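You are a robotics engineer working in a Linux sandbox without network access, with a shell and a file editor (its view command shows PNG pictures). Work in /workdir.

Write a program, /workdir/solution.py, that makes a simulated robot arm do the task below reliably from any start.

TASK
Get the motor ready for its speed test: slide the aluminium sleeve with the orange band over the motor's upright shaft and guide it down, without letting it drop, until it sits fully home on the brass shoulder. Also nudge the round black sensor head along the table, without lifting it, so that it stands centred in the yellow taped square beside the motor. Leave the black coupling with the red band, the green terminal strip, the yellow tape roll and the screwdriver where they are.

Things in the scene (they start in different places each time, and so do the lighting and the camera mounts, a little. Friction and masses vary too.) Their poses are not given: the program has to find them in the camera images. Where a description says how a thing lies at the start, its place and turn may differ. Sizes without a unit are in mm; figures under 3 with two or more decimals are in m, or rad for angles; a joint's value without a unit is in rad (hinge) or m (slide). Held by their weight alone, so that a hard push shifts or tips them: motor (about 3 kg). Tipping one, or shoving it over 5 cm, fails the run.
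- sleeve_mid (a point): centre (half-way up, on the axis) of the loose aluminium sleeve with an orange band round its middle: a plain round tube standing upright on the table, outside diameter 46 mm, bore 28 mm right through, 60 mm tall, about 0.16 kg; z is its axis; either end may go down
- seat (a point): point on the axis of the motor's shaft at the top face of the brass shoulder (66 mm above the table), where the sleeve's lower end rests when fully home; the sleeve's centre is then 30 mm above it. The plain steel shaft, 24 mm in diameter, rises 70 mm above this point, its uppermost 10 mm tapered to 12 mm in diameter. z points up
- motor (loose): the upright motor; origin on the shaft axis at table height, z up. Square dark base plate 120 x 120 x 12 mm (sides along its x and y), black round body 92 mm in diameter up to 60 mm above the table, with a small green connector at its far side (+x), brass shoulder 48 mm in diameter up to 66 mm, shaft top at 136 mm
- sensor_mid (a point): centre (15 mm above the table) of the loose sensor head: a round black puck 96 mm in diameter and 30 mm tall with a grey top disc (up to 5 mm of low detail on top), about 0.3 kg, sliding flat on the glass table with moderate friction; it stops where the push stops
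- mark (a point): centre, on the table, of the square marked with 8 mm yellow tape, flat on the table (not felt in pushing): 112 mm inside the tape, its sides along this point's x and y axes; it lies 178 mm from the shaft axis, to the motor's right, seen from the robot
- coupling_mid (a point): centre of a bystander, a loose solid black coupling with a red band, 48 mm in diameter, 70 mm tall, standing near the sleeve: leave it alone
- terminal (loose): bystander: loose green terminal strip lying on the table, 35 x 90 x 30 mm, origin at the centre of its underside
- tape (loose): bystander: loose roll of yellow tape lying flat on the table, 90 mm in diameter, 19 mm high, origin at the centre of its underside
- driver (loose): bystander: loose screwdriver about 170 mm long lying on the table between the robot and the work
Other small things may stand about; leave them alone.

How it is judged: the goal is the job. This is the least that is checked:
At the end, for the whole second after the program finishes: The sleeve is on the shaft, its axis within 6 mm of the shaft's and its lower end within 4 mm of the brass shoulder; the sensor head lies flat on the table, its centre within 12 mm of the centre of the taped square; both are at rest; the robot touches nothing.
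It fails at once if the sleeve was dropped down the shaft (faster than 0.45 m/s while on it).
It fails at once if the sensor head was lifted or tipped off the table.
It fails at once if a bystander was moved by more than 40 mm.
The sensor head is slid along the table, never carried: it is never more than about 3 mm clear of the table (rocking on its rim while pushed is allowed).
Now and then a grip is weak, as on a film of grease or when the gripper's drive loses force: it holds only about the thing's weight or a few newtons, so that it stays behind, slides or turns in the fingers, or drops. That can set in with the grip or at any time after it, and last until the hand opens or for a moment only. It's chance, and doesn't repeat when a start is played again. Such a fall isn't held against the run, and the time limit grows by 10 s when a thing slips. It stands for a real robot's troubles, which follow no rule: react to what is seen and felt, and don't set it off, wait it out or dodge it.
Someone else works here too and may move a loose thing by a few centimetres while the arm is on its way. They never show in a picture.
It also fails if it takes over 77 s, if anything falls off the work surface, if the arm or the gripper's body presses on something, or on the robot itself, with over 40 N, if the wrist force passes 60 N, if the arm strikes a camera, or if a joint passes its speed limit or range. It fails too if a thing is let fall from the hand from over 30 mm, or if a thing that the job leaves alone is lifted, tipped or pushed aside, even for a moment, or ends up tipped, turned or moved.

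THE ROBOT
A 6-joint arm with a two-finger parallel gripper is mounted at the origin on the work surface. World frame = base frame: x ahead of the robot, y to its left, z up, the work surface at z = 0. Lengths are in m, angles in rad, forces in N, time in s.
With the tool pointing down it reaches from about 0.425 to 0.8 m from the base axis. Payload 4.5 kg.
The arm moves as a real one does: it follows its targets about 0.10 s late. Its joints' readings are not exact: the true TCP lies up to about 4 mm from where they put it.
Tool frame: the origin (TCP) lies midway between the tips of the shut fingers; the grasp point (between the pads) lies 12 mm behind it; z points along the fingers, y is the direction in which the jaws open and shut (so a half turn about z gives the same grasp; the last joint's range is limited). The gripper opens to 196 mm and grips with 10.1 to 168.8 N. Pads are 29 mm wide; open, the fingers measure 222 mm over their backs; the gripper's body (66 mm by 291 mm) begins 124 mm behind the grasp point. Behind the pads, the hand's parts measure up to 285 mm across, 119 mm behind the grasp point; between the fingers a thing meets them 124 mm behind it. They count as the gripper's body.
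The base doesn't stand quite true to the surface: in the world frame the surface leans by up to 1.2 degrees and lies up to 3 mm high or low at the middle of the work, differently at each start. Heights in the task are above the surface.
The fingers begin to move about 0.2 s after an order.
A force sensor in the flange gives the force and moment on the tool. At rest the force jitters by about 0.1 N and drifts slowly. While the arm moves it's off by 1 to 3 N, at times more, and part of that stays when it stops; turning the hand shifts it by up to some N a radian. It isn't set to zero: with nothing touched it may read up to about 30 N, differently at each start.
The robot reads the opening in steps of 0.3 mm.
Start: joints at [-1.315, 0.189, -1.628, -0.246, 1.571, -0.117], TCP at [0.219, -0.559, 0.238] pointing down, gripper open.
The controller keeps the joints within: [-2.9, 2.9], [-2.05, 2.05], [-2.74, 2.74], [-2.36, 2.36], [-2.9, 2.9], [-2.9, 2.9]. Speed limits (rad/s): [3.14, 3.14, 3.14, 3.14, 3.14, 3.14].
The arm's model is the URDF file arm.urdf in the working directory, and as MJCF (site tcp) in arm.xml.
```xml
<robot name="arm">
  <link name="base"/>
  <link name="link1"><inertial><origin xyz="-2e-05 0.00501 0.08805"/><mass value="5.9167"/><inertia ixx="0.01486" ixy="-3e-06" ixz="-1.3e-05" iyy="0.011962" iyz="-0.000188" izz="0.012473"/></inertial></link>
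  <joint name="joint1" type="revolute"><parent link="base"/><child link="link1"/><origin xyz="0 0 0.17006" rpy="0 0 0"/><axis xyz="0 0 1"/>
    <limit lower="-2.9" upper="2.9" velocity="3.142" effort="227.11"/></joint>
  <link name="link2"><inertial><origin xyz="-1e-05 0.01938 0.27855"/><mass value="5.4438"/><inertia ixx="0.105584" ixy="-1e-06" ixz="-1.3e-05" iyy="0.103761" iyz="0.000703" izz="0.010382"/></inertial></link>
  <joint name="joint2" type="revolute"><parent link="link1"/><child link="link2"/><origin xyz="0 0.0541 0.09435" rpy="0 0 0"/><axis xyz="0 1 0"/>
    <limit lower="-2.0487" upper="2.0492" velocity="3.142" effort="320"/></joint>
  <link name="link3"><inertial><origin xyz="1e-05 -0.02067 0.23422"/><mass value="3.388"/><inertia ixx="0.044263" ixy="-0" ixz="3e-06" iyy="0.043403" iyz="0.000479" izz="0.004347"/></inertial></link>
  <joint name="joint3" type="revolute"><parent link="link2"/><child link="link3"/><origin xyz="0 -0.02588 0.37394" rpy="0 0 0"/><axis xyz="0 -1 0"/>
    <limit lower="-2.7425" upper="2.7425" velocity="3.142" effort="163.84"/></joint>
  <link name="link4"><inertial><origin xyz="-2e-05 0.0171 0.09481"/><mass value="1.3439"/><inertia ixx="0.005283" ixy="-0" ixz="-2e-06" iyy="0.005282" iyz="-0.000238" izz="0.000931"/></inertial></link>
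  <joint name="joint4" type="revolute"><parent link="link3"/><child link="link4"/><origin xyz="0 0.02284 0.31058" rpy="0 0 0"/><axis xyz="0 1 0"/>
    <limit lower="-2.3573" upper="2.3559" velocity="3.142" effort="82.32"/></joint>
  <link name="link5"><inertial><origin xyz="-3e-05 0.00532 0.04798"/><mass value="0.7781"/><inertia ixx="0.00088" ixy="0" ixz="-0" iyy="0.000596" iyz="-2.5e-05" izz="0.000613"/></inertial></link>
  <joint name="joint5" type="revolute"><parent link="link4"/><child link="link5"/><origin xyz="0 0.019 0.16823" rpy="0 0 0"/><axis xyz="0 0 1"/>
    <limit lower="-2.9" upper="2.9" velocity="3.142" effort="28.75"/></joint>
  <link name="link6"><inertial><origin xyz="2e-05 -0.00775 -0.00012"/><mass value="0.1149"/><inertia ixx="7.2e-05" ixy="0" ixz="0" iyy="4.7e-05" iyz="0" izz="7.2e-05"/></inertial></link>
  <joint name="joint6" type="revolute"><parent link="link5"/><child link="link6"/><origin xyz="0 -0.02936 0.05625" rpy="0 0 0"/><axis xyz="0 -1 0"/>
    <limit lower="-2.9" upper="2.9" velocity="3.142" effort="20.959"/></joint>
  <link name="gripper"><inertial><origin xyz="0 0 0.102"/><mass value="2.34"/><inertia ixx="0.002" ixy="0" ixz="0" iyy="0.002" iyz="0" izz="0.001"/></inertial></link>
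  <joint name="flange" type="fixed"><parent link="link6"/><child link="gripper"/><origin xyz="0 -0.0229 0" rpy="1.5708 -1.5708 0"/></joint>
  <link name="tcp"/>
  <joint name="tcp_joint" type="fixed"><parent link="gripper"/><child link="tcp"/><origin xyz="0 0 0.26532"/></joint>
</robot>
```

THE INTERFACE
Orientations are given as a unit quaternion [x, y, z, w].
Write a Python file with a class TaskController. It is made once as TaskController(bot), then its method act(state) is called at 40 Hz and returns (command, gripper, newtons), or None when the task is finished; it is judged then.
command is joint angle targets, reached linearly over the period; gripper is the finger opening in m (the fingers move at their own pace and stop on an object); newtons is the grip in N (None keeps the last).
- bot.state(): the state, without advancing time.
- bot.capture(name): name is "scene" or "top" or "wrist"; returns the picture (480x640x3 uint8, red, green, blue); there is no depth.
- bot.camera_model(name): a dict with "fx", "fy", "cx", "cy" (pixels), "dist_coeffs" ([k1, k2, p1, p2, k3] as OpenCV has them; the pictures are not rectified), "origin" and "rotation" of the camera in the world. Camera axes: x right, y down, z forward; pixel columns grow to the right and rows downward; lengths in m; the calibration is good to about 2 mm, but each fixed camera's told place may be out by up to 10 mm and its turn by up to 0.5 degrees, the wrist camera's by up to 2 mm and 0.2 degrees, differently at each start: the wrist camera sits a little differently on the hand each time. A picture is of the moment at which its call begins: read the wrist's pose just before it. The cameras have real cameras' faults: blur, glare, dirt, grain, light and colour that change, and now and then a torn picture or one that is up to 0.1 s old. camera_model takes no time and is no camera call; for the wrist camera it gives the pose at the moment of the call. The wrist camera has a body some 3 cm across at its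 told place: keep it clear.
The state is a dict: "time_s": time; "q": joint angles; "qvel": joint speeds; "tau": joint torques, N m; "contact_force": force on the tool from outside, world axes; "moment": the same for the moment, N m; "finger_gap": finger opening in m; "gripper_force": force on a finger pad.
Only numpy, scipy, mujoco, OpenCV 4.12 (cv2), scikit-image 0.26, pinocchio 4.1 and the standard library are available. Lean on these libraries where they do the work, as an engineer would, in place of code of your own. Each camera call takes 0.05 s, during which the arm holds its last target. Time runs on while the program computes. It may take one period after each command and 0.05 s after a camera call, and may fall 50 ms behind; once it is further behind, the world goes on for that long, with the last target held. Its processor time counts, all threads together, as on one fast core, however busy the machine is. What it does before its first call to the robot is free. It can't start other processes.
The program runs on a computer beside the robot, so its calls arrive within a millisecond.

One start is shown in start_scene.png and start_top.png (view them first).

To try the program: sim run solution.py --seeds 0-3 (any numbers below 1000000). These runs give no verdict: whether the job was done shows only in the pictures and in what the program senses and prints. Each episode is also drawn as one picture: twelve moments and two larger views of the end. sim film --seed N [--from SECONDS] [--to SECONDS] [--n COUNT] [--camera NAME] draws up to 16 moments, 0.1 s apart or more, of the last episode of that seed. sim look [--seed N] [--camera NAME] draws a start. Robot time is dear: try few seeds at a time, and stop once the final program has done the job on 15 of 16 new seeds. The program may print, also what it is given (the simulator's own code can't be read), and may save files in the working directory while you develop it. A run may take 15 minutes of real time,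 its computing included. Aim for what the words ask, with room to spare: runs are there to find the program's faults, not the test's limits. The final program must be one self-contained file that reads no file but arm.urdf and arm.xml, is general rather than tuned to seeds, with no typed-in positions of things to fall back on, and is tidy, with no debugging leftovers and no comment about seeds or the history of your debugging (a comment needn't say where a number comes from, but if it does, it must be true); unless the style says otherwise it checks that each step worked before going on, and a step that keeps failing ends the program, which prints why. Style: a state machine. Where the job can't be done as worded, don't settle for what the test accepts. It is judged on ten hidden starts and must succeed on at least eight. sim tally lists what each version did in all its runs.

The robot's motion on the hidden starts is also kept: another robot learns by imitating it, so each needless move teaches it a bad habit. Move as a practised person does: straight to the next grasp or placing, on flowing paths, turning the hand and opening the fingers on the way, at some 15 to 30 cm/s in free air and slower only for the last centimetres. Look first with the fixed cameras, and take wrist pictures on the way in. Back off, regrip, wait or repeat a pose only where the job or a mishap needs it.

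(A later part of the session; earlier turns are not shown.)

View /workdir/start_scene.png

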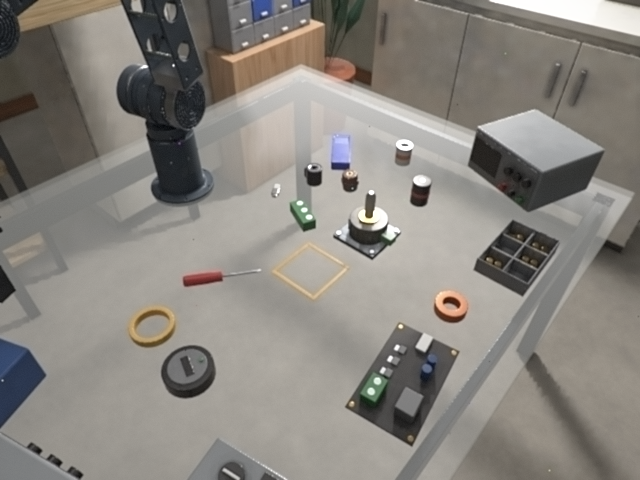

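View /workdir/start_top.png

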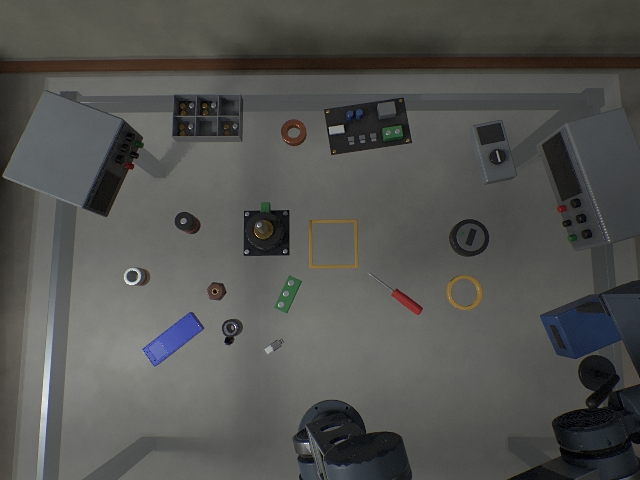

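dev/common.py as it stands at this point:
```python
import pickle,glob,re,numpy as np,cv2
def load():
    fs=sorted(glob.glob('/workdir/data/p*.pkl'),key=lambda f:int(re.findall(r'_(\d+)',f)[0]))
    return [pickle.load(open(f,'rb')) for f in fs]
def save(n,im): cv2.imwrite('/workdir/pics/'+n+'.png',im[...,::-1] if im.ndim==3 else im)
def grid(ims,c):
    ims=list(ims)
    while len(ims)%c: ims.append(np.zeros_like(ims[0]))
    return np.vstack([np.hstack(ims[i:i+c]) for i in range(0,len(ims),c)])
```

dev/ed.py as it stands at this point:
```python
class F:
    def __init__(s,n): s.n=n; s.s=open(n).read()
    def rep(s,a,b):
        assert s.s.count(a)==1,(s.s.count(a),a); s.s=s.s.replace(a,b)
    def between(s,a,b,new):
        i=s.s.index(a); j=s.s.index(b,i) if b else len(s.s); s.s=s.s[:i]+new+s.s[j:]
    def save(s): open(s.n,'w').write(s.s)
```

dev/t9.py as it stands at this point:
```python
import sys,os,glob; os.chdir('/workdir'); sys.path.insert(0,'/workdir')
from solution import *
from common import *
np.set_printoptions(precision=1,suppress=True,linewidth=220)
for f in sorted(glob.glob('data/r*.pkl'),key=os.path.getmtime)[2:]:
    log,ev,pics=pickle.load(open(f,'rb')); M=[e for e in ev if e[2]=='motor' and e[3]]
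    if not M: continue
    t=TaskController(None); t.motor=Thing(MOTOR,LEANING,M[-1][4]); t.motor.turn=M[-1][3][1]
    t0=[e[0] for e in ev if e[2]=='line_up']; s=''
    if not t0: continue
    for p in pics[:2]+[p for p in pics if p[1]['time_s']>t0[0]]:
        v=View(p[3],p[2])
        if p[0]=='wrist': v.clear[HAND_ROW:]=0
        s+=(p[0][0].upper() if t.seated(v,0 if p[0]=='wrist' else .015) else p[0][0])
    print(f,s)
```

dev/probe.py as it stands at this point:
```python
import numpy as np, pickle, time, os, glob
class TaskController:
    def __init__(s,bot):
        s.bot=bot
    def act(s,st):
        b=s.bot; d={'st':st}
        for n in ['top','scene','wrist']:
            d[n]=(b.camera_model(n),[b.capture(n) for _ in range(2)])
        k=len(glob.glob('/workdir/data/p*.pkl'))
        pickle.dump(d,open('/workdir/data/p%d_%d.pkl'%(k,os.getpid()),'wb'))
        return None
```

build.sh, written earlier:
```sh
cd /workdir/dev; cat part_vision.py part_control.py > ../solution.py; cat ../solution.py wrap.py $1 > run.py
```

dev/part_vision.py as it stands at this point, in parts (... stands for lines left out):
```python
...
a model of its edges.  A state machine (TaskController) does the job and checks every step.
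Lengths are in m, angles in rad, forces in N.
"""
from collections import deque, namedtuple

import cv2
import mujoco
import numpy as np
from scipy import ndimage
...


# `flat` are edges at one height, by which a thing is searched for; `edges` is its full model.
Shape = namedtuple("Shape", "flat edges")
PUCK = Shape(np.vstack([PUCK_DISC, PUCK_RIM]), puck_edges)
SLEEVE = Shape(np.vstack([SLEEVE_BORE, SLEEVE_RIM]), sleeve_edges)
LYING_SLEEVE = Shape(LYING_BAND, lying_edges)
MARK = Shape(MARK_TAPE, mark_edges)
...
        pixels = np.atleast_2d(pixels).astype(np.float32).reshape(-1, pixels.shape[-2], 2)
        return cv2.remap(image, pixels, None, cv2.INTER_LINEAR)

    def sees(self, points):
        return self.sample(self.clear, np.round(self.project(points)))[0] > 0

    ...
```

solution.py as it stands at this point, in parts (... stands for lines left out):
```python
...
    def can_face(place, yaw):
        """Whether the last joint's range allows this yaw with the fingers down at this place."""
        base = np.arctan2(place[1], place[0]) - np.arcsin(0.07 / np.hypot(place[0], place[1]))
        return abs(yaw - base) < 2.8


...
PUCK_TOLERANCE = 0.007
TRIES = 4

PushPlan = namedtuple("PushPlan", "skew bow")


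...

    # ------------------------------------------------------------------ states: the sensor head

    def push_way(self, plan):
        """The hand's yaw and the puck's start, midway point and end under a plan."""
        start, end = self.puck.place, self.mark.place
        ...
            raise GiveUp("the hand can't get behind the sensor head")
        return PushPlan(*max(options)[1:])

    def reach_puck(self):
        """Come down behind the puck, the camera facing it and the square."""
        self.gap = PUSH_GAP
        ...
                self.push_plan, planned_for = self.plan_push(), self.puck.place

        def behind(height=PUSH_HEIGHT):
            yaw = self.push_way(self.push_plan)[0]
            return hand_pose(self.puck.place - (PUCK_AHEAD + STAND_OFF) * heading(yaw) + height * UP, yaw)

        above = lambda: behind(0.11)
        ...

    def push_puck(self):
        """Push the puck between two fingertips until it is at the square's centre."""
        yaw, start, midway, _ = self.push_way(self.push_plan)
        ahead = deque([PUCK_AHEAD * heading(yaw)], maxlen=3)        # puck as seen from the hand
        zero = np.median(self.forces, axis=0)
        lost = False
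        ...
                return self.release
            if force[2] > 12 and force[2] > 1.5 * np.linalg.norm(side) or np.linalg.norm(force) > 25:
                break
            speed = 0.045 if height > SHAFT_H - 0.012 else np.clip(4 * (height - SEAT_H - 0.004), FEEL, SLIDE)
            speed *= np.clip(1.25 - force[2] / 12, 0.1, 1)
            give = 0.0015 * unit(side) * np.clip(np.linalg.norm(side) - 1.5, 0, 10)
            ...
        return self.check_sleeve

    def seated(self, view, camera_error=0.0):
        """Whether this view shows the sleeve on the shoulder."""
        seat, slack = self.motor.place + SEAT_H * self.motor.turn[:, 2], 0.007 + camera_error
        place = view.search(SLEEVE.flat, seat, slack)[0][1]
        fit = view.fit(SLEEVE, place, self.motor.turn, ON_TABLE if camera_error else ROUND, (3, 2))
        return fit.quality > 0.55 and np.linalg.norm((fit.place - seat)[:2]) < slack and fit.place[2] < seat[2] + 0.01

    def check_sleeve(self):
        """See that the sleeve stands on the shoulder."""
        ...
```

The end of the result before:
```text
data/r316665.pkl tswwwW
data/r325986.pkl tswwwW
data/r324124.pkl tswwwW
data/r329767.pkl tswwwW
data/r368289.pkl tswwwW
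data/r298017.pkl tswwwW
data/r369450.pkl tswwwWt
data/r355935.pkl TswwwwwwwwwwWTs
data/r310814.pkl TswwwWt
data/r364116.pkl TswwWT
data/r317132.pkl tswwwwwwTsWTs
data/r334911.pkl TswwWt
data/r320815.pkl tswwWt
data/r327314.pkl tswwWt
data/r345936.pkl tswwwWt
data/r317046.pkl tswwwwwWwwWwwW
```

```bash
cd /workdir/dev; python - <<'E'
import sys,os; os.chdir('/workdir'); sys.path.insert(0,'/workdir'); sys.path.insert(0,'/workdir/dev')
from solution import *
from common import *
np.set_printoptions(precision=1,suppress=True,linewidth=220)
log,ev,pics=pickle.load(open('data/r317046.pkl','rb')); arm=Arm()
for i in (26,29,32,35):
    M=[e for e in ev if e[2]=='motor' and e[3] and e[1]<i][-1]; seat=M[4]+.066*M[3][1][:,2]
    p=pics[i]; v=View(p[3],p[2]); v.clear[HAND_ROW:]=0
    s=v.search(SLEEVE.flat,seat,.007)[0]; f=v.fit(SLEEVE,s[1],M[3][1],ROUND,(3,2)); print(s[0],(f.place-seat)*1e3,f.quality,(arm.tool(p[1]['q'])[0]-seat)*1e3)
E
```

```text
0.5484285950660706 [ 0.3 -1.5 -3.2] 0.5225225225225225 [ 2.4  1.6 55.9]
0.5328948497772217 [ 0.2 -0.4  5.7] 0.6698113207547169 [ 1.3  0.9 56.1]
0.5049406290054321 [ 0.8 -0.5  6.3] 0.6698113207547169 [ 1.9  0.9 56.7]
0.5159037113189697 [ 0.2 -0.4  3.5] 0.5887850467289719 [ 1.6  1.4 56.6]
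```

```bash
cd /workdir/dev; python - <<'E'
from ed import F
c=F('part_control.py')
c.rep('''shows the sleeve on the shoulder."""''','''shows the sleeve on the shoulder, and not just the bare brass ring."""''')
c.rep("        return fit.quality > 0.55 and np.linalg.norm((fit.place - seat)[:2]) < slack and fit.place[2] < seat[2] + 0.01\n",
"""        face = fit.place + ring((BORE_R + FACE_R) / 2, SLEEVE_H, 1, RED)[:, :3]
        colour = np.median(view.sample(view.channels, view.project(face))[0], axis=0)
        in_place = np.linalg.norm((fit.place - seat)[:2]) < slack and fit.place[2] < seat[2] + 0.01
        return fit.quality > 0.45 and in_place and colour[WARM] < 0.33 * colour[RED]
""")
c.save()
v=F('part_vision.py')
v.between("    def sees(self","    def plan(","")
v.save()
E
sh build.sh; python t9.py; cd ..; sim run dev/run.py --seeds 20-27
```

```text
data/r316665.pkl tswwwW
data/r325986.pkl tswwwW
data/r324124.pkl tswwwW
data/r329767.pkl tswwwW
data/r368289.pkl tswwwW
data/r298017.pkl tswwwW
data/r369450.pkl tswwwWt
data/r355935.pkl tswwwwwwwwwwWTS
data/r310814.pkl tswwwWt
data/r364116.pkl tswwWT
data/r317132.pkl tswwwwwwTsWTs
data/r334911.pkl tswwWt
data/r320815.pkl tswwWt
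data/r327314.pkl tswwWT
data/r345936.pkl tswwwWt
data/r317046.pkl tswwWwwWwwWwwW
seed 20: ran (16.32 s, 0.44 s of it while the program computed)
  peaks (forces smoothed over 0.04 s; joint_speed as a share of its limit): {'wrist_N': 9.62, 'joint_speed': 0.49}; upsets: ['sleeve was moved 26 mm at 6.7 s']
  printed:
    Done: the sleeve is home and the sensor head is in its square.
    key 333457 reach_puck@0.0 push_puck@2.9 leave_puck@7.1 reach_sleeve@7.5 grip_sleeve@10.1 lift_sleeve@10.2 carry_sleeve@10.7 line_up@11.6 slide_on@12.0 release@13.8 check_sleeve@14.8 check_puck@14.9 end@15.0
seed 21: ran (14.4 s, 0.42 s of it while the program computed)
  peaks (forces smoothed over 0.04 s; joint_speed as a share of its limit): {'wrist_N': 5.96, 'joint_speed': 0.33}
  printed:
    Done: the sleeve is home and the sensor head is in its square.
    key 368959 reach_puck@0.0 push_puck@3.1 leave_puck@5.1 reach_sleeve@5.5 grip_sleeve@8.4 lift_sleeve@8.6 carry_sleeve@9.1 line_up@9.9 slide_on@10.3 release@11.9 check_sleeve@12.9 check_puck@13.0 end@13.1
seed 22: ran (16.51 s, 0.43 s of it while the program computed)
  peaks (forces smoothed over 0.04 s; joint_speed as a share of its limit): {'wrist_N': 7.86, 'joint_speed': 0.49}
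  printed:
    Done: the sleeve is home and the sensor head is in its square.
    key 327132 reach_puck@0.0 push_puck@2.9 leave_puck@6.4 reach_sleeve@6.8 grip_sleeve@10.0 lift_sleeve@10.2 carry_sleeve@10.7 line_up@12.0 slide_on@12.4 release@14.0 check_sleeve@15.0 check_puck@15.1 end@15.2
seed 23: ran (15.65 s, 0.42 s of it while the program computed)
  peaks (forces smoothed over 0.04 s; joint_speed as a share of its limit): {'wrist_N': 7.76, 'joint_speed': 0.45}; upsets: ['sleeve was moved 27 mm at 6.7 s']
  printed:
    Done: the sleeve is home and the sensor head is in its square.
    key 329095 reach_puck@0.0 push_puck@3.3 leave_puck@4.8 reach_sleeve@5.2 grip_sleeve@8.8 lift_sleeve@8.9 carry_sleeve@9.4 line_up@11.1 slide_on@11.5 release@13.2 check_sleeve@14.1 check_puck@14.2 end@14.3
seed 24: ran (16.04 s, 0.37 s of it while the program computed)
  peaks (forces smoothed over 0.04 s; joint_speed as a share of its limit): {'wrist_N': 11.57, 'joint_speed': 0.5}; upsets: ['sleeve was moved 35 mm at 6.9 s']
  printed:
    Done: the sleeve is home and the sensor head is in its square.
    key 320571 reach_puck@0.0 push_puck@3.0 leave_puck@5.0 reach_sleeve@5.4 grip_sleeve@9.1 lift_sleeve@9.2 carry_sleeve@9.7 line_up@11.3 slide_on@11.8 release@13.5 check_sleeve@14.5 check_puck@14.6 end@14.7
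seed 25: ran (1.8 s, 0.4 s of it while the program computed)
  peaks (forces smoothed over 0.04 s; joint_speed as a share of its limit): {'wrist_N': 0.05, 'joint_speed': 0.0}
  printed:
    Giving up in reach_puck: the hand can't get behind the sensor head
    key 340708 end@0.0
seed 26: ran (16.56 s, 0.43 s of it while the program computed)
  peaks (forces smoothed over 0.04 s; joint_speed as a share of its limit): {'wrist_N': 6.26, 'joint_speed': 0.37}
  printed:
    Done: the sleeve is home and the sensor head is in its square.
    key 352483 reach_puck@0.0 push_puck@2.9 leave_puck@6.1 reach_sleeve@6.5 grip_sleeve@9.7 lift_sleeve@9.9 carry_sleeve@10.3 line_up@11.9 slide_on@12.3 release@14.0 check_sleeve@15.0 check_puck@15.1 end@15.3
seed 27: ran (16.22 s, 0.4 s of it while the program computed)
  peaks (forces smoothed over 0.04 s; joint_speed as a share of its limit): {'wrist_N': 12.15, 'joint_speed': 0.5}; upsets: ['sleeve was moved 32 mm at 6.9 s']
  printed:
    Done: the sleeve is home and the sensor head is in its square.
    key 312447 reach_puck@0.0 push_puck@3.4 leave_puck@4.9 reach_sleeve@5.3 grip_sleeve@9.1 lift_sleeve@9.2 carry_sleeve@9.7 line_up@11.6 slide_on@12.0 release@13.7 check_sleeve@14.7 check_puck@14.8 end@14.9
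seed 20 drawn, picture: /workdir/pics/film_46_20.png
seed 21 drawn, picture: /workdir/pics/film_46_21.png
seed 22 drawn, picture: /workdir/pics/film_46_22.png
seed 23 drawn, picture: /workdir/pics/film_46_23.png
seed 24 drawn, picture: /workdir/pics/film_46_24.png
seed 26 drawn, picture: /workdir/pics/film_46_26.png
seed 27 drawn, picture: /workdir/pics/film_46_27.png
8 run
```

```bash
cd /workdir/dev; python plot.py 333457 368959 327132 329095 320571 352483 312447; cp ../pics/a.png ../pics/b.png; python - <<'E'
from common import *
import glob,os
log,ev,pics=pickle.load(open('../data/r340708.pkl','rb'))
o=[pics[0][3],pics[1][3]]
for k in '333457 368959 327132 329095 320571 352483 312447'.split():
    log,ev,pics=pickle.load(open('../data/r%s.pkl'%k,'rb')); o.append(pics[0][3])
save('a',grid(o,3))
E
```

View /workdir/pics/a.png

View /workdir/pics/b.png

```text
333457 foot height at stop 65.4 side max 1.7 fz end [ 1.4  1.   1.   9.5 11.9 12.5 11.4  9.7  8.3  7.6  7.3  6.8  2.9  2.1] held [-0.2 -0.2 22.8]
368959 foot height at stop 68.7 side max 1.6 fz end [0.2 1.6 5.4 5.8 6.3 4.8 4.1 3.4 3.7 4.3 4.  4.1 2.2 1.7] held [-0.8  0.4 22.7]
327132 foot height at stop 69.2 side max 1.8 fz end [ 0.9  1.4  9.1  9.2 11.6 10.1  5.2  4.2  4.6  4.5  4.3  4.7  2.8  2. ] held [-0.3  0.5 22.7]
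329095 foot height at stop 67.5 side max 1.8 fz end [-0.8 -0.8  5.   8.9 10.7  9.5  7.6  6.3  5.3  5.   5.   5.2  2.   0.7] held [-0.5  1.4 22.8]
320571 foot height at stop 65.2 side max 1.2 fz end [ 1.6  1.3  6.9 10.2 17.4 14.3 11.8 11.3 10.1  9.6  9.   8.9  3.6  3.2] held [-0.8 -1.  22.8]
352483 foot height at stop 66.0 side max 1.2 fz end [ 0.8  1.   1.  11.7  8.6  8.2  7.6  7.2  6.5  6.7  6.6  6.9  4.   1.8] held [-0.8 -0.4 22.7]
312447 foot height at stop 66.2 side max 4.8 fz end [-0.4 -0.1 -0.4 11.9 19.1 10.6  9.   8.5  8.2  7.6  7.4  6.9  1.9  1.8] held [-0.3  1.2 22.8]
```

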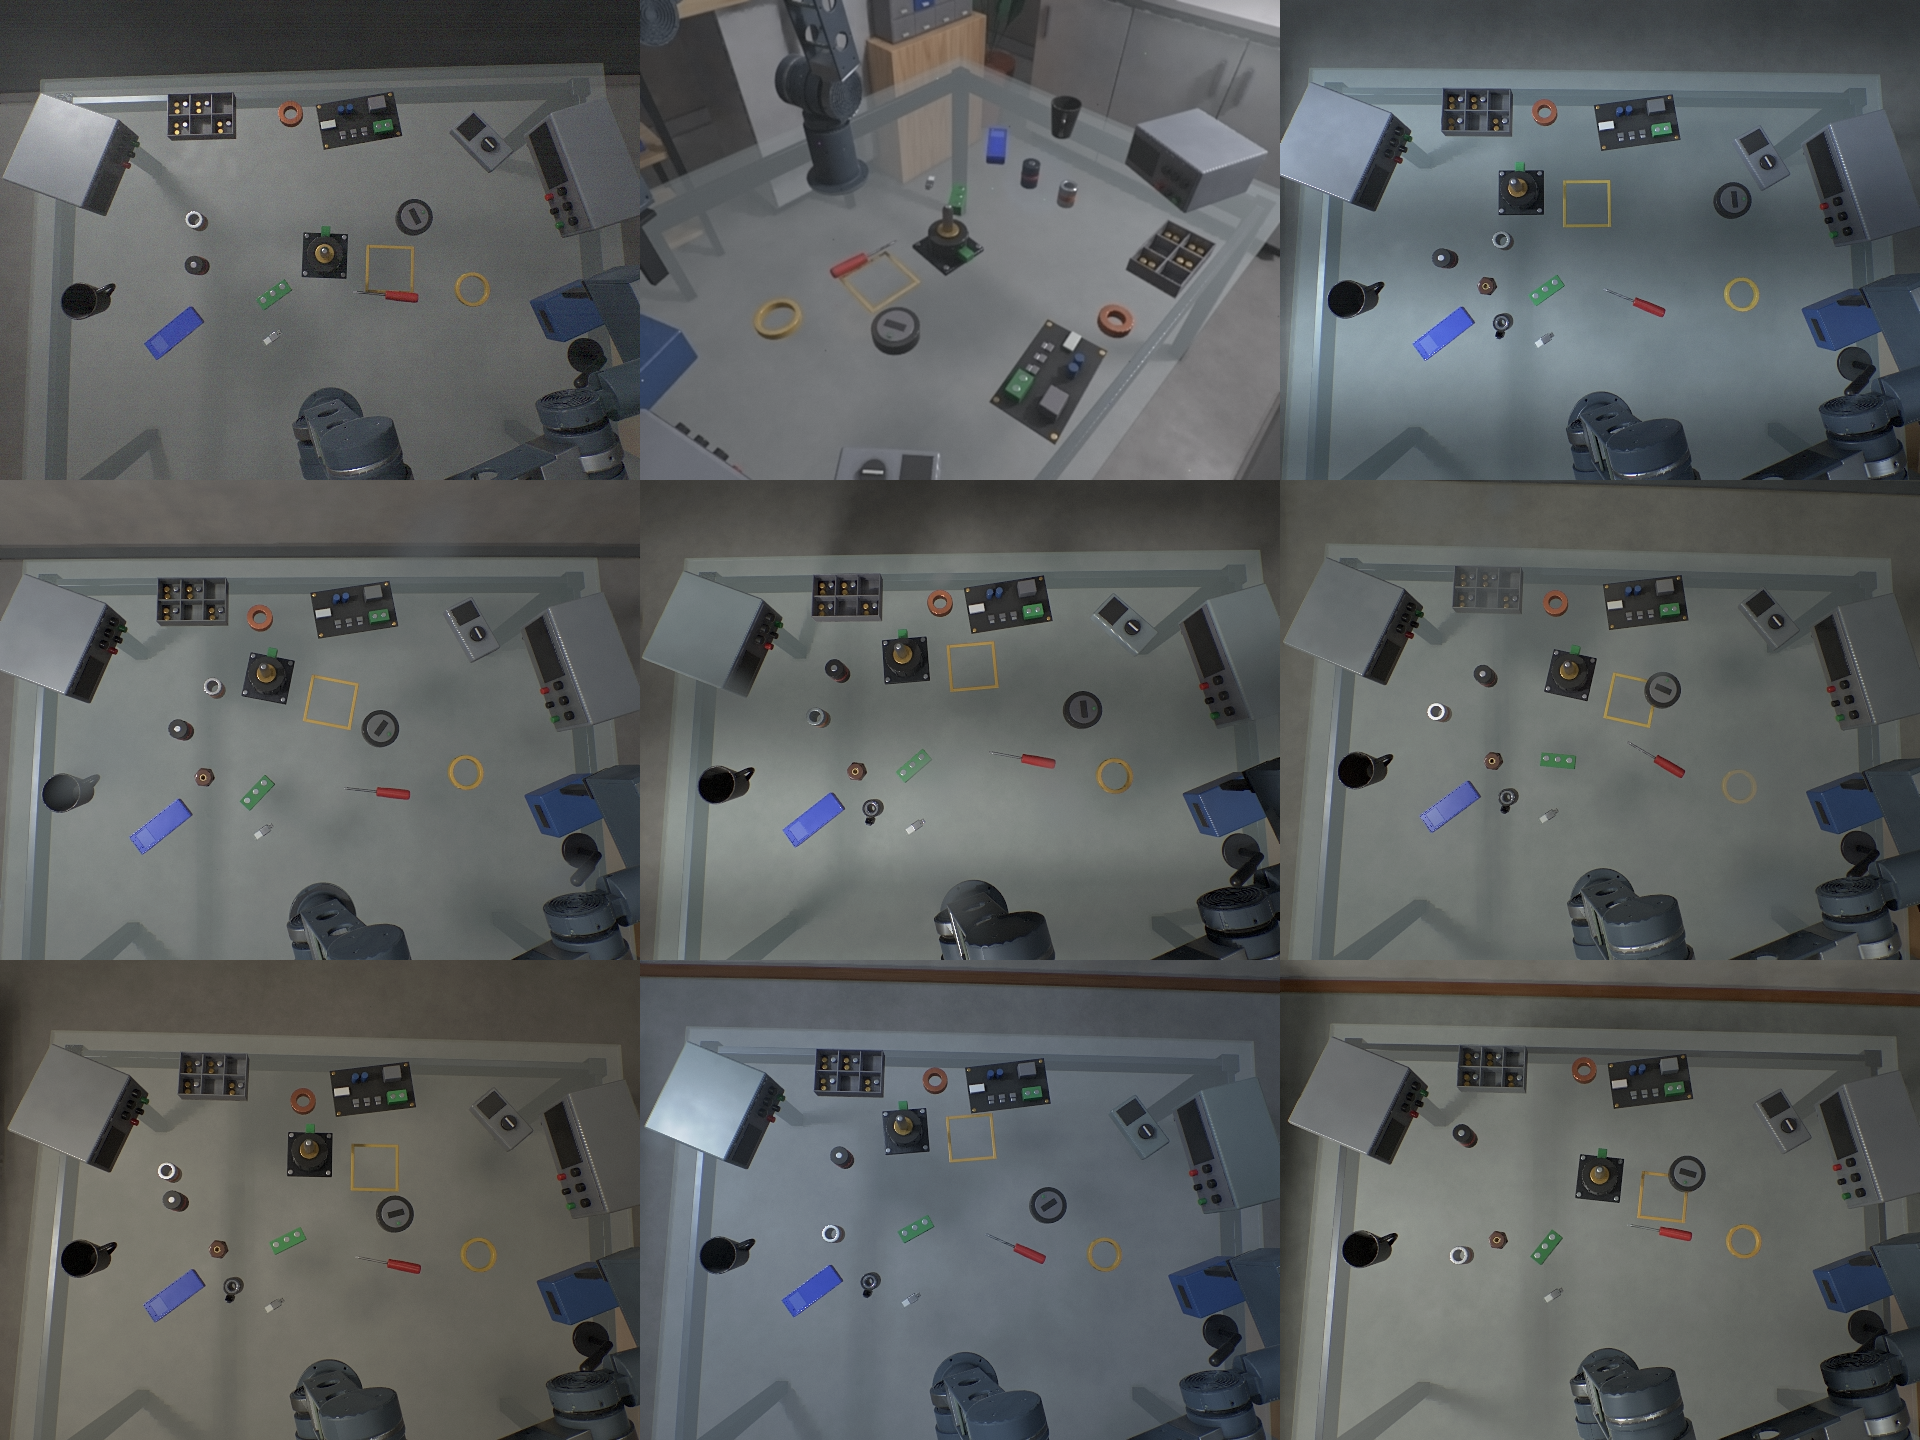

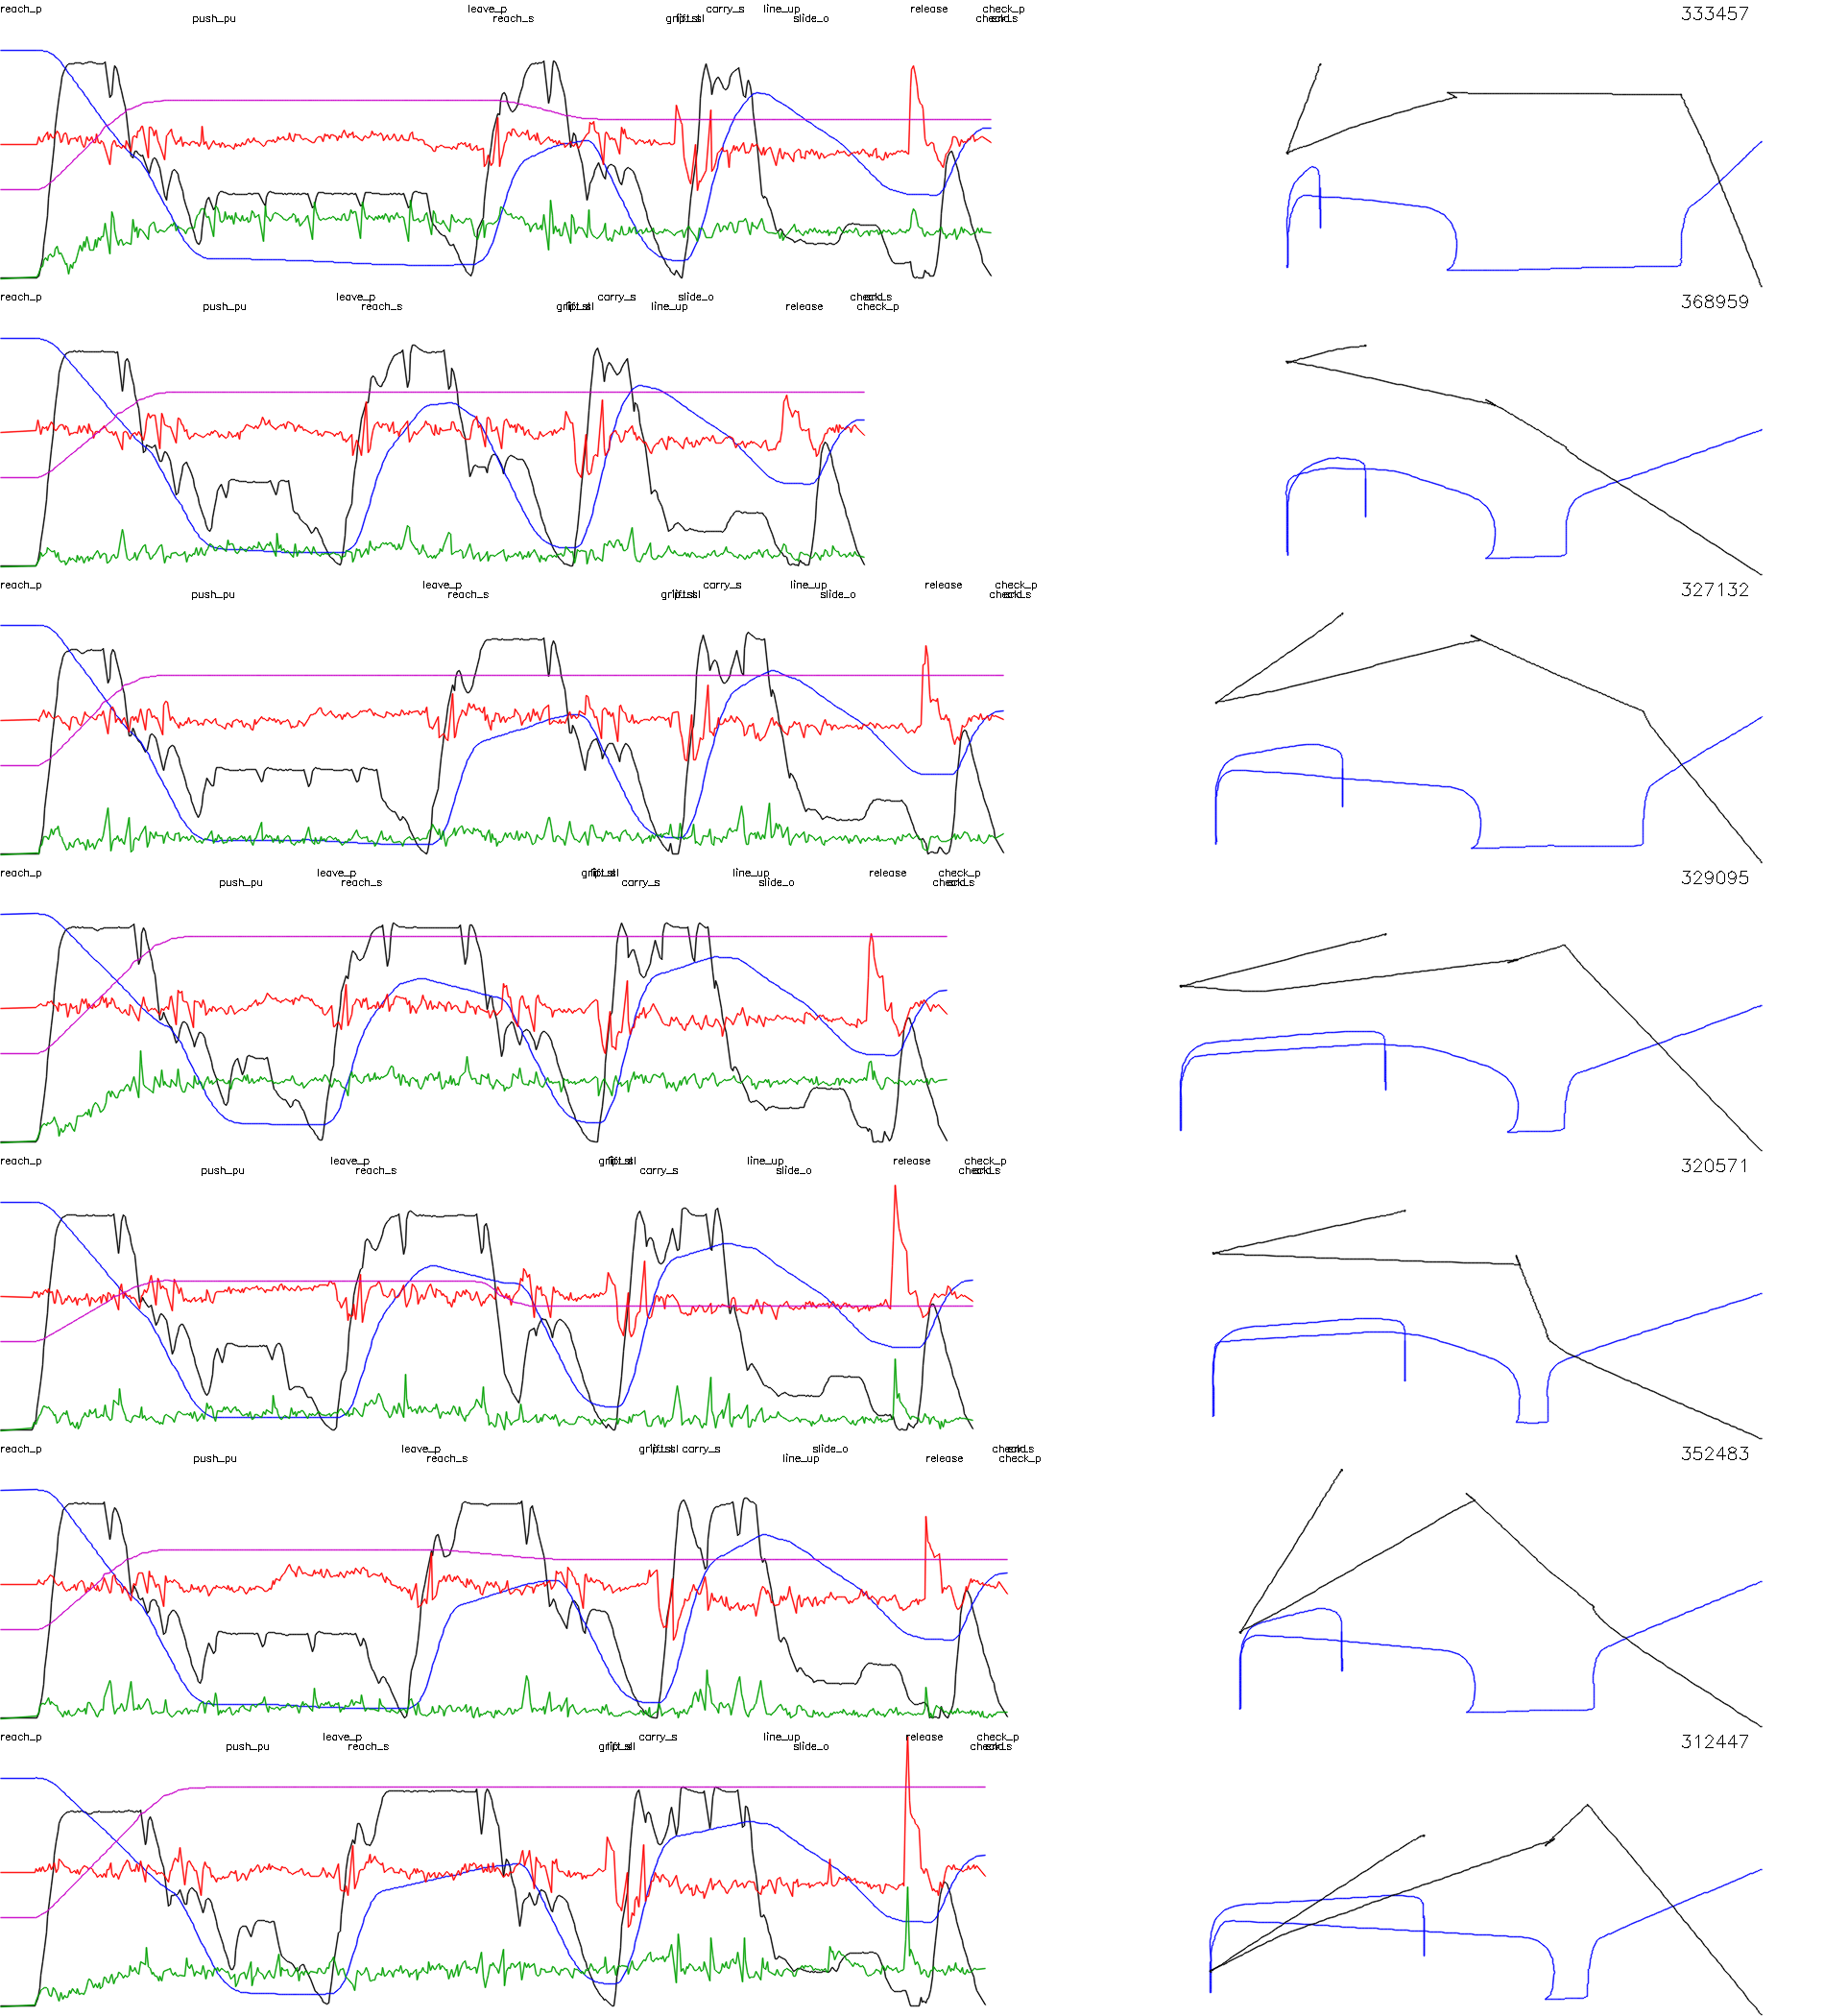

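```bash
cd /workdir/dev; python - <<'E'
from ed import F
c=F('part_control.py')
c.rep('namedtuple("PushPlan", "skew bow")','namedtuple("PushPlan", "yaw bow")     # the hand\'s yaw; sideways bend of the puck\'s way')
c.between("    def push_way(","    def reach_puck",'''    def midway(self, bow):
        way = (self.mark.place - self.puck.place) * [1, 1, 0]
        return (self.puck.place + self.mark.place) / 2 + bow * np.cross(UP, unit(way))

    def plan_push(self):
        """The straightest push that keeps the fingers and the puck clear of other things.  The
        puck stays between the two fingertips as long as they face roughly the way it goes."""
        start, end = self.puck.place, self.mark.place
        direction = np.arctan2(end[1] - start[1], end[0] - start[0])
        options = []
        for bow in (0, -0.02, 0.02, -0.04, 0.04):
            bend = np.arctan2(abs(bow), np.linalg.norm(end - start) / 2)
            lane = np.vstack([np.linspace(start, self.midway(bow), 15), np.linspace(self.midway(bow), end, 15)])
            for skew, turns in product((0, -0.15, 0.15, -0.3, 0.3, -0.42, 0.42, -0.5, 0.5), (-1, 0, 1)):
                yaw = direction + skew + 2 * np.pi * turns
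                if abs(skew) + bend > 0.5 or abs(yaw) > 4:
                    continue
                hand = np.vstack([start - STAND_OFF * heading(yaw), lane]) - PUCK_AHEAD * heading(yaw)
                if self.arm.can_face(hand[0], yaw) and self.arm.can_face(hand[-1], yaw):
                    room = min(self.clutter.room(hand[:, None] + finger_corners(PUSH_GAP) @ turn_z(yaw).T),
                               self.clutter.room(lane[4:-4]) - PUCK_R)
                    options.append((min(room, 0.016) - 0.008 * abs(skew) - 0.15 * abs(bow), yaw, bow))
        if not options:
            raise GiveUp("the hand can't get behind the sensor head")
        return PushPlan(*max(options)[1:])

''')
c.rep("            yaw = self.push_way(self.push_plan)[0]\n","            yaw = self.push_plan.yaw\n")
c.rep("        yaw, start, midway, _ = self.push_way(self.push_plan)\n","        yaw, start, midway = self.push_plan.yaw, self.puck.place, self.midway(self.push_plan.bow)\n")
c.rep("SEAT_H - 0.004), FEEL","SEAT_H - 0.006), FEEL")
c.rep("abs(yaw - base) < 2.8","abs(yaw - base) < 2.82")
c.save()
v=F('part_vision.py'); v.rep("namedtuple\n\n","namedtuple\nfrom itertools import product\n\n"); v.save()
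E
sh build.sh; cd ..; sim run dev/probe.py --seeds 100-123 | grep -c ran; cd dev; cat > t10.py <<'E'
import sys,os,glob,time; os.chdir('/workdir'); sys.path.insert(0,'/workdir')
import solution as S
from solution import *
from common import *
np.set_printoptions(precision=3,suppress=True,linewidth=220)
D=load()[16:]
for f in ('340708','333457','317132'):
    log,ev,pics=pickle.load(open('data/r%s.pkl'%f,'rb')); D.append({'st':pics[0][1],'top':(pics[0][2],[pics[0][3]]),'scene':(pics[1][2],[pics[1][3]])})
class B:
    def __init__(s,d): s.d=d
    def camera_model(s,n): return s.d[n][0]
    def capture(s,n): return s.d[n][1][0]
    def state(s): return s.d['st']
out=[]
for i,d in enumerate(D):
    t=TaskController(B(d)); t.act(d['st'])
    V=[t.fixed_view('top'),t.fixed_view('scene')]; L=locate(V,SLEEVE,lambda x:np.linalg.norm(x-t.motor.place)>.083)
    sec=max([a for a,b in L if np.linalg.norm(b-L[0][1])>.03],default=0)
    t0=time.time(); p=t.plan_push(); t0=time.time()-t0; w=t.mark.place-t.puck.place; t.pose[3]=p.yaw; y=t.plan_grasp()
    land=t.puck.place-(PUCK_AHEAD+STAND_OFF)*heading(p.yaw); A=land+finger_corners(PUSH_GAP)@turn_z(p.yaw).T; G=t.sleeve.place+finger_corners(OPEN_GAP)@turn_z(y).T
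    print(i,'motor %.2f slv %.2f/%.2f'%(locate_motor(V)[0],L[0][0],sec),'d %.3f'%np.linalg.norm(t.mark.place-t.motor.place),'yaw %.2f skew %.2f bow %.2f r %.3f room %.3f | turn %.2f room %.3f r %.2f  %.3fs'%(p.yaw,(p.yaw-np.arctan2(w[1],w[0])+np.pi)%(2*np.pi)-np.pi,p.bow,np.hypot(*land[:2]),t.clutter.room(A),y-p.yaw,t.clutter.room(G),np.hypot(*t.sleeve.place[:2]),t0))
    im=d['top'][1][0].copy()
    for q in V[0].project(np.vstack([A+.02*UP,G+.04*UP,t.motor.place+.066*UP,t.mark.place])): cv2.circle(im,tuple(q.round().astype(int)),1,(255,0,255),-1)
    out.append(im[110:340,100:560])
save('a',grid(out,4))
E
OMP_NUM_THREADS=1 python t10.py
```

View /workdir/pics/a.png

```text
24
0 motor 0.79 slv 0.68/0.32 d 0.179 yaw 1.43 skew 0.00 bow 0.00 r 0.621 room 0.072 | turn 0.00 room 0.043 r 0.71  0.001s
1 motor 0.81 slv 0.82/0.37 d 0.178 yaw 1.59 skew 0.00 bow 0.00 r 0.615 room 0.079 | turn 0.00 room 0.048 r 0.61  0.001s
2 motor 0.76 slv 0.63/0.49 d 0.176 yaw 1.72 skew 0.00 bow 0.00 r 0.632 room 0.029 | turn 0.00 room 0.071 r 0.53  0.001s
3 motor 0.80 slv 0.85/0.35 d 0.177 yaw 2.19 skew 0.00 bow 0.00 r 0.750 room 0.000 | turn 0.00 room 0.045 r 0.60  0.002s
4 motor 0.78 slv 0.85/0.32 d 0.177 yaw 1.50 skew 0.30 bow 0.00 r 0.520 room 0.017 | turn 0.00 room 0.028 r 0.67  0.002s
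5 motor 0.74 slv 0.77/0.31 d 0.181 yaw 1.48 skew 0.00 bow 0.00 r 0.688 room 0.055 | turn 0.92 room 0.031 r 0.64  0.002s
6 motor 0.78 slv 0.79/0.34 d 0.177 yaw 2.27 skew -0.15 bow 0.00 r 0.732 room 0.046 | turn 0.00 room 0.039 r 0.60  0.001s
7 motor 0.79 slv 0.66/0.36 d 0.179 yaw 1.51 skew 0.00 bow 0.00 r 0.683 room 0.086 | turn 0.39 room 0.029 r 0.62  0.002s
8 motor 0.76 slv 0.84/0.35 d 0.179 yaw 1.25 skew 0.00 bow 0.00 r 0.570 room 0.019 | turn -0.13 room 0.027 r 0.55  0.002s
9 motor 0.75 slv 0.83/0.38 d 0.181 yaw 2.11 skew 0.15 bow 0.00 r 0.775 room 0.015 | turn 0.00 room 0.047 r 0.60  0.002s
10 motor 0.73 slv 0.67/0.32 d 0.178 yaw 1.42 skew 0.30 bow 0.00 r 0.519 room 0.017 | turn -0.79 room 0.029 r 0.54  0.002s
11 motor 0.83 slv 0.70/0.37 d 0.179 yaw 2.06 skew -0.15 bow 0.00 r 0.599 room 0.103 | turn 0.00 room 0.035 r 0.60  0.001s
12 motor 0.80 slv 0.73/0.48 d 0.178 yaw 1.46 skew 0.00 bow 0.00 r 0.587 room 0.074 | turn 0.00 room 0.068 r 0.59  0.002s
13 motor 0.81 slv 0.85/0.38 d 0.178 yaw 1.69 skew -0.50 bow 0.00 r 0.687 room 0.019 | turn 0.00 room 0.070 r 0.71  0.001s
14 motor 0.76 slv 0.58/0.40 d 0.180 yaw 1.41 skew 0.00 bow 0.00 r 0.534 room 0.026 | turn 0.00 room 0.088 r 0.54  0.002s
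15 motor 0.74 slv 0.83/0.36 d 0.180 yaw 1.06 skew 0.00 bow -0.04 r 0.512 room 0.106 | turn -0.65 room 0.030 r 0.63  0.002s
16 motor 0.74 slv 0.77/0.32 d 0.178 yaw 2.17 skew 0.00 bow 0.00 r 0.701 room 0.030 | turn 0.00 room 0.109 r 0.65  0.001s
17 motor 0.80 slv 0.65/0.34 d 0.178 yaw 1.97 skew 0.00 bow 0.00 r 0.690 room 0.071 | turn 0.00 room 0.032 r 0.72  0.002s
18 motor 0.74 slv 0.76/0.29 d 0.181 yaw 1.46 skew 0.00 bow 0.00 r 0.576 room 0.125 | turn 0.00 room 0.031 r 0.59  0.002s
19 motor 0.77 slv 0.81/0.28 d 0.178 yaw 1.15 skew 0.00 bow 0.00 r 0.500 room 0.040 | turn 0.92 room 0.029 r 0.64  0.002s
20 motor 0.80 slv 0.82/0.38 d 0.179 yaw 1.65 skew 0.00 bow 0.00 r 0.612 room 0.099 | turn 0.00 room 0.059 r 0.71  0.001s
21 motor 0.81 slv 0.76/0.39 d 0.178 yaw 1.41 skew 0.00 bow 0.00 r 0.561 room 0.069 | turn 0.00 room 0.029 r 0.57  0.001s
22 motor 0.75 slv 0.81/0.36 d 0.179 yaw 1.71 skew 0.00 bow 0.00 r 0.637 room 0.048 | turn 0.00 room 0.032 r 0.66  0.002s
23 motor 0.79 slv 0.78/0.37 d 0.180 yaw 2.14 skew 0.00 bow 0.00 r 0.701 room 0.081 | turn 0.00 room 0.045 r 0.71  0.002s
24 motor 0.80 slv 0.72/0.37 d 0.177 yaw -3.29 skew 0.30 bow 0.00 r 0.629 room 0.133 | turn 1.05 room 0.035 r 0.62  0.001s
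25 motor 0.77 slv 0.82/0.37 d 0.181 yaw 1.09 skew -0.50 bow 0.00 r 0.696 room 0.017 | turn -0.52 room 0.031 r 0.53  0.002s
26 motor 0.78 slv 0.67/0.41 d 0.180 yaw 1.00 skew 0.30 bow 0.00 r 0.470 room 0.008 | turn 0.00 room 0.055 r 0.68  0.002s
```

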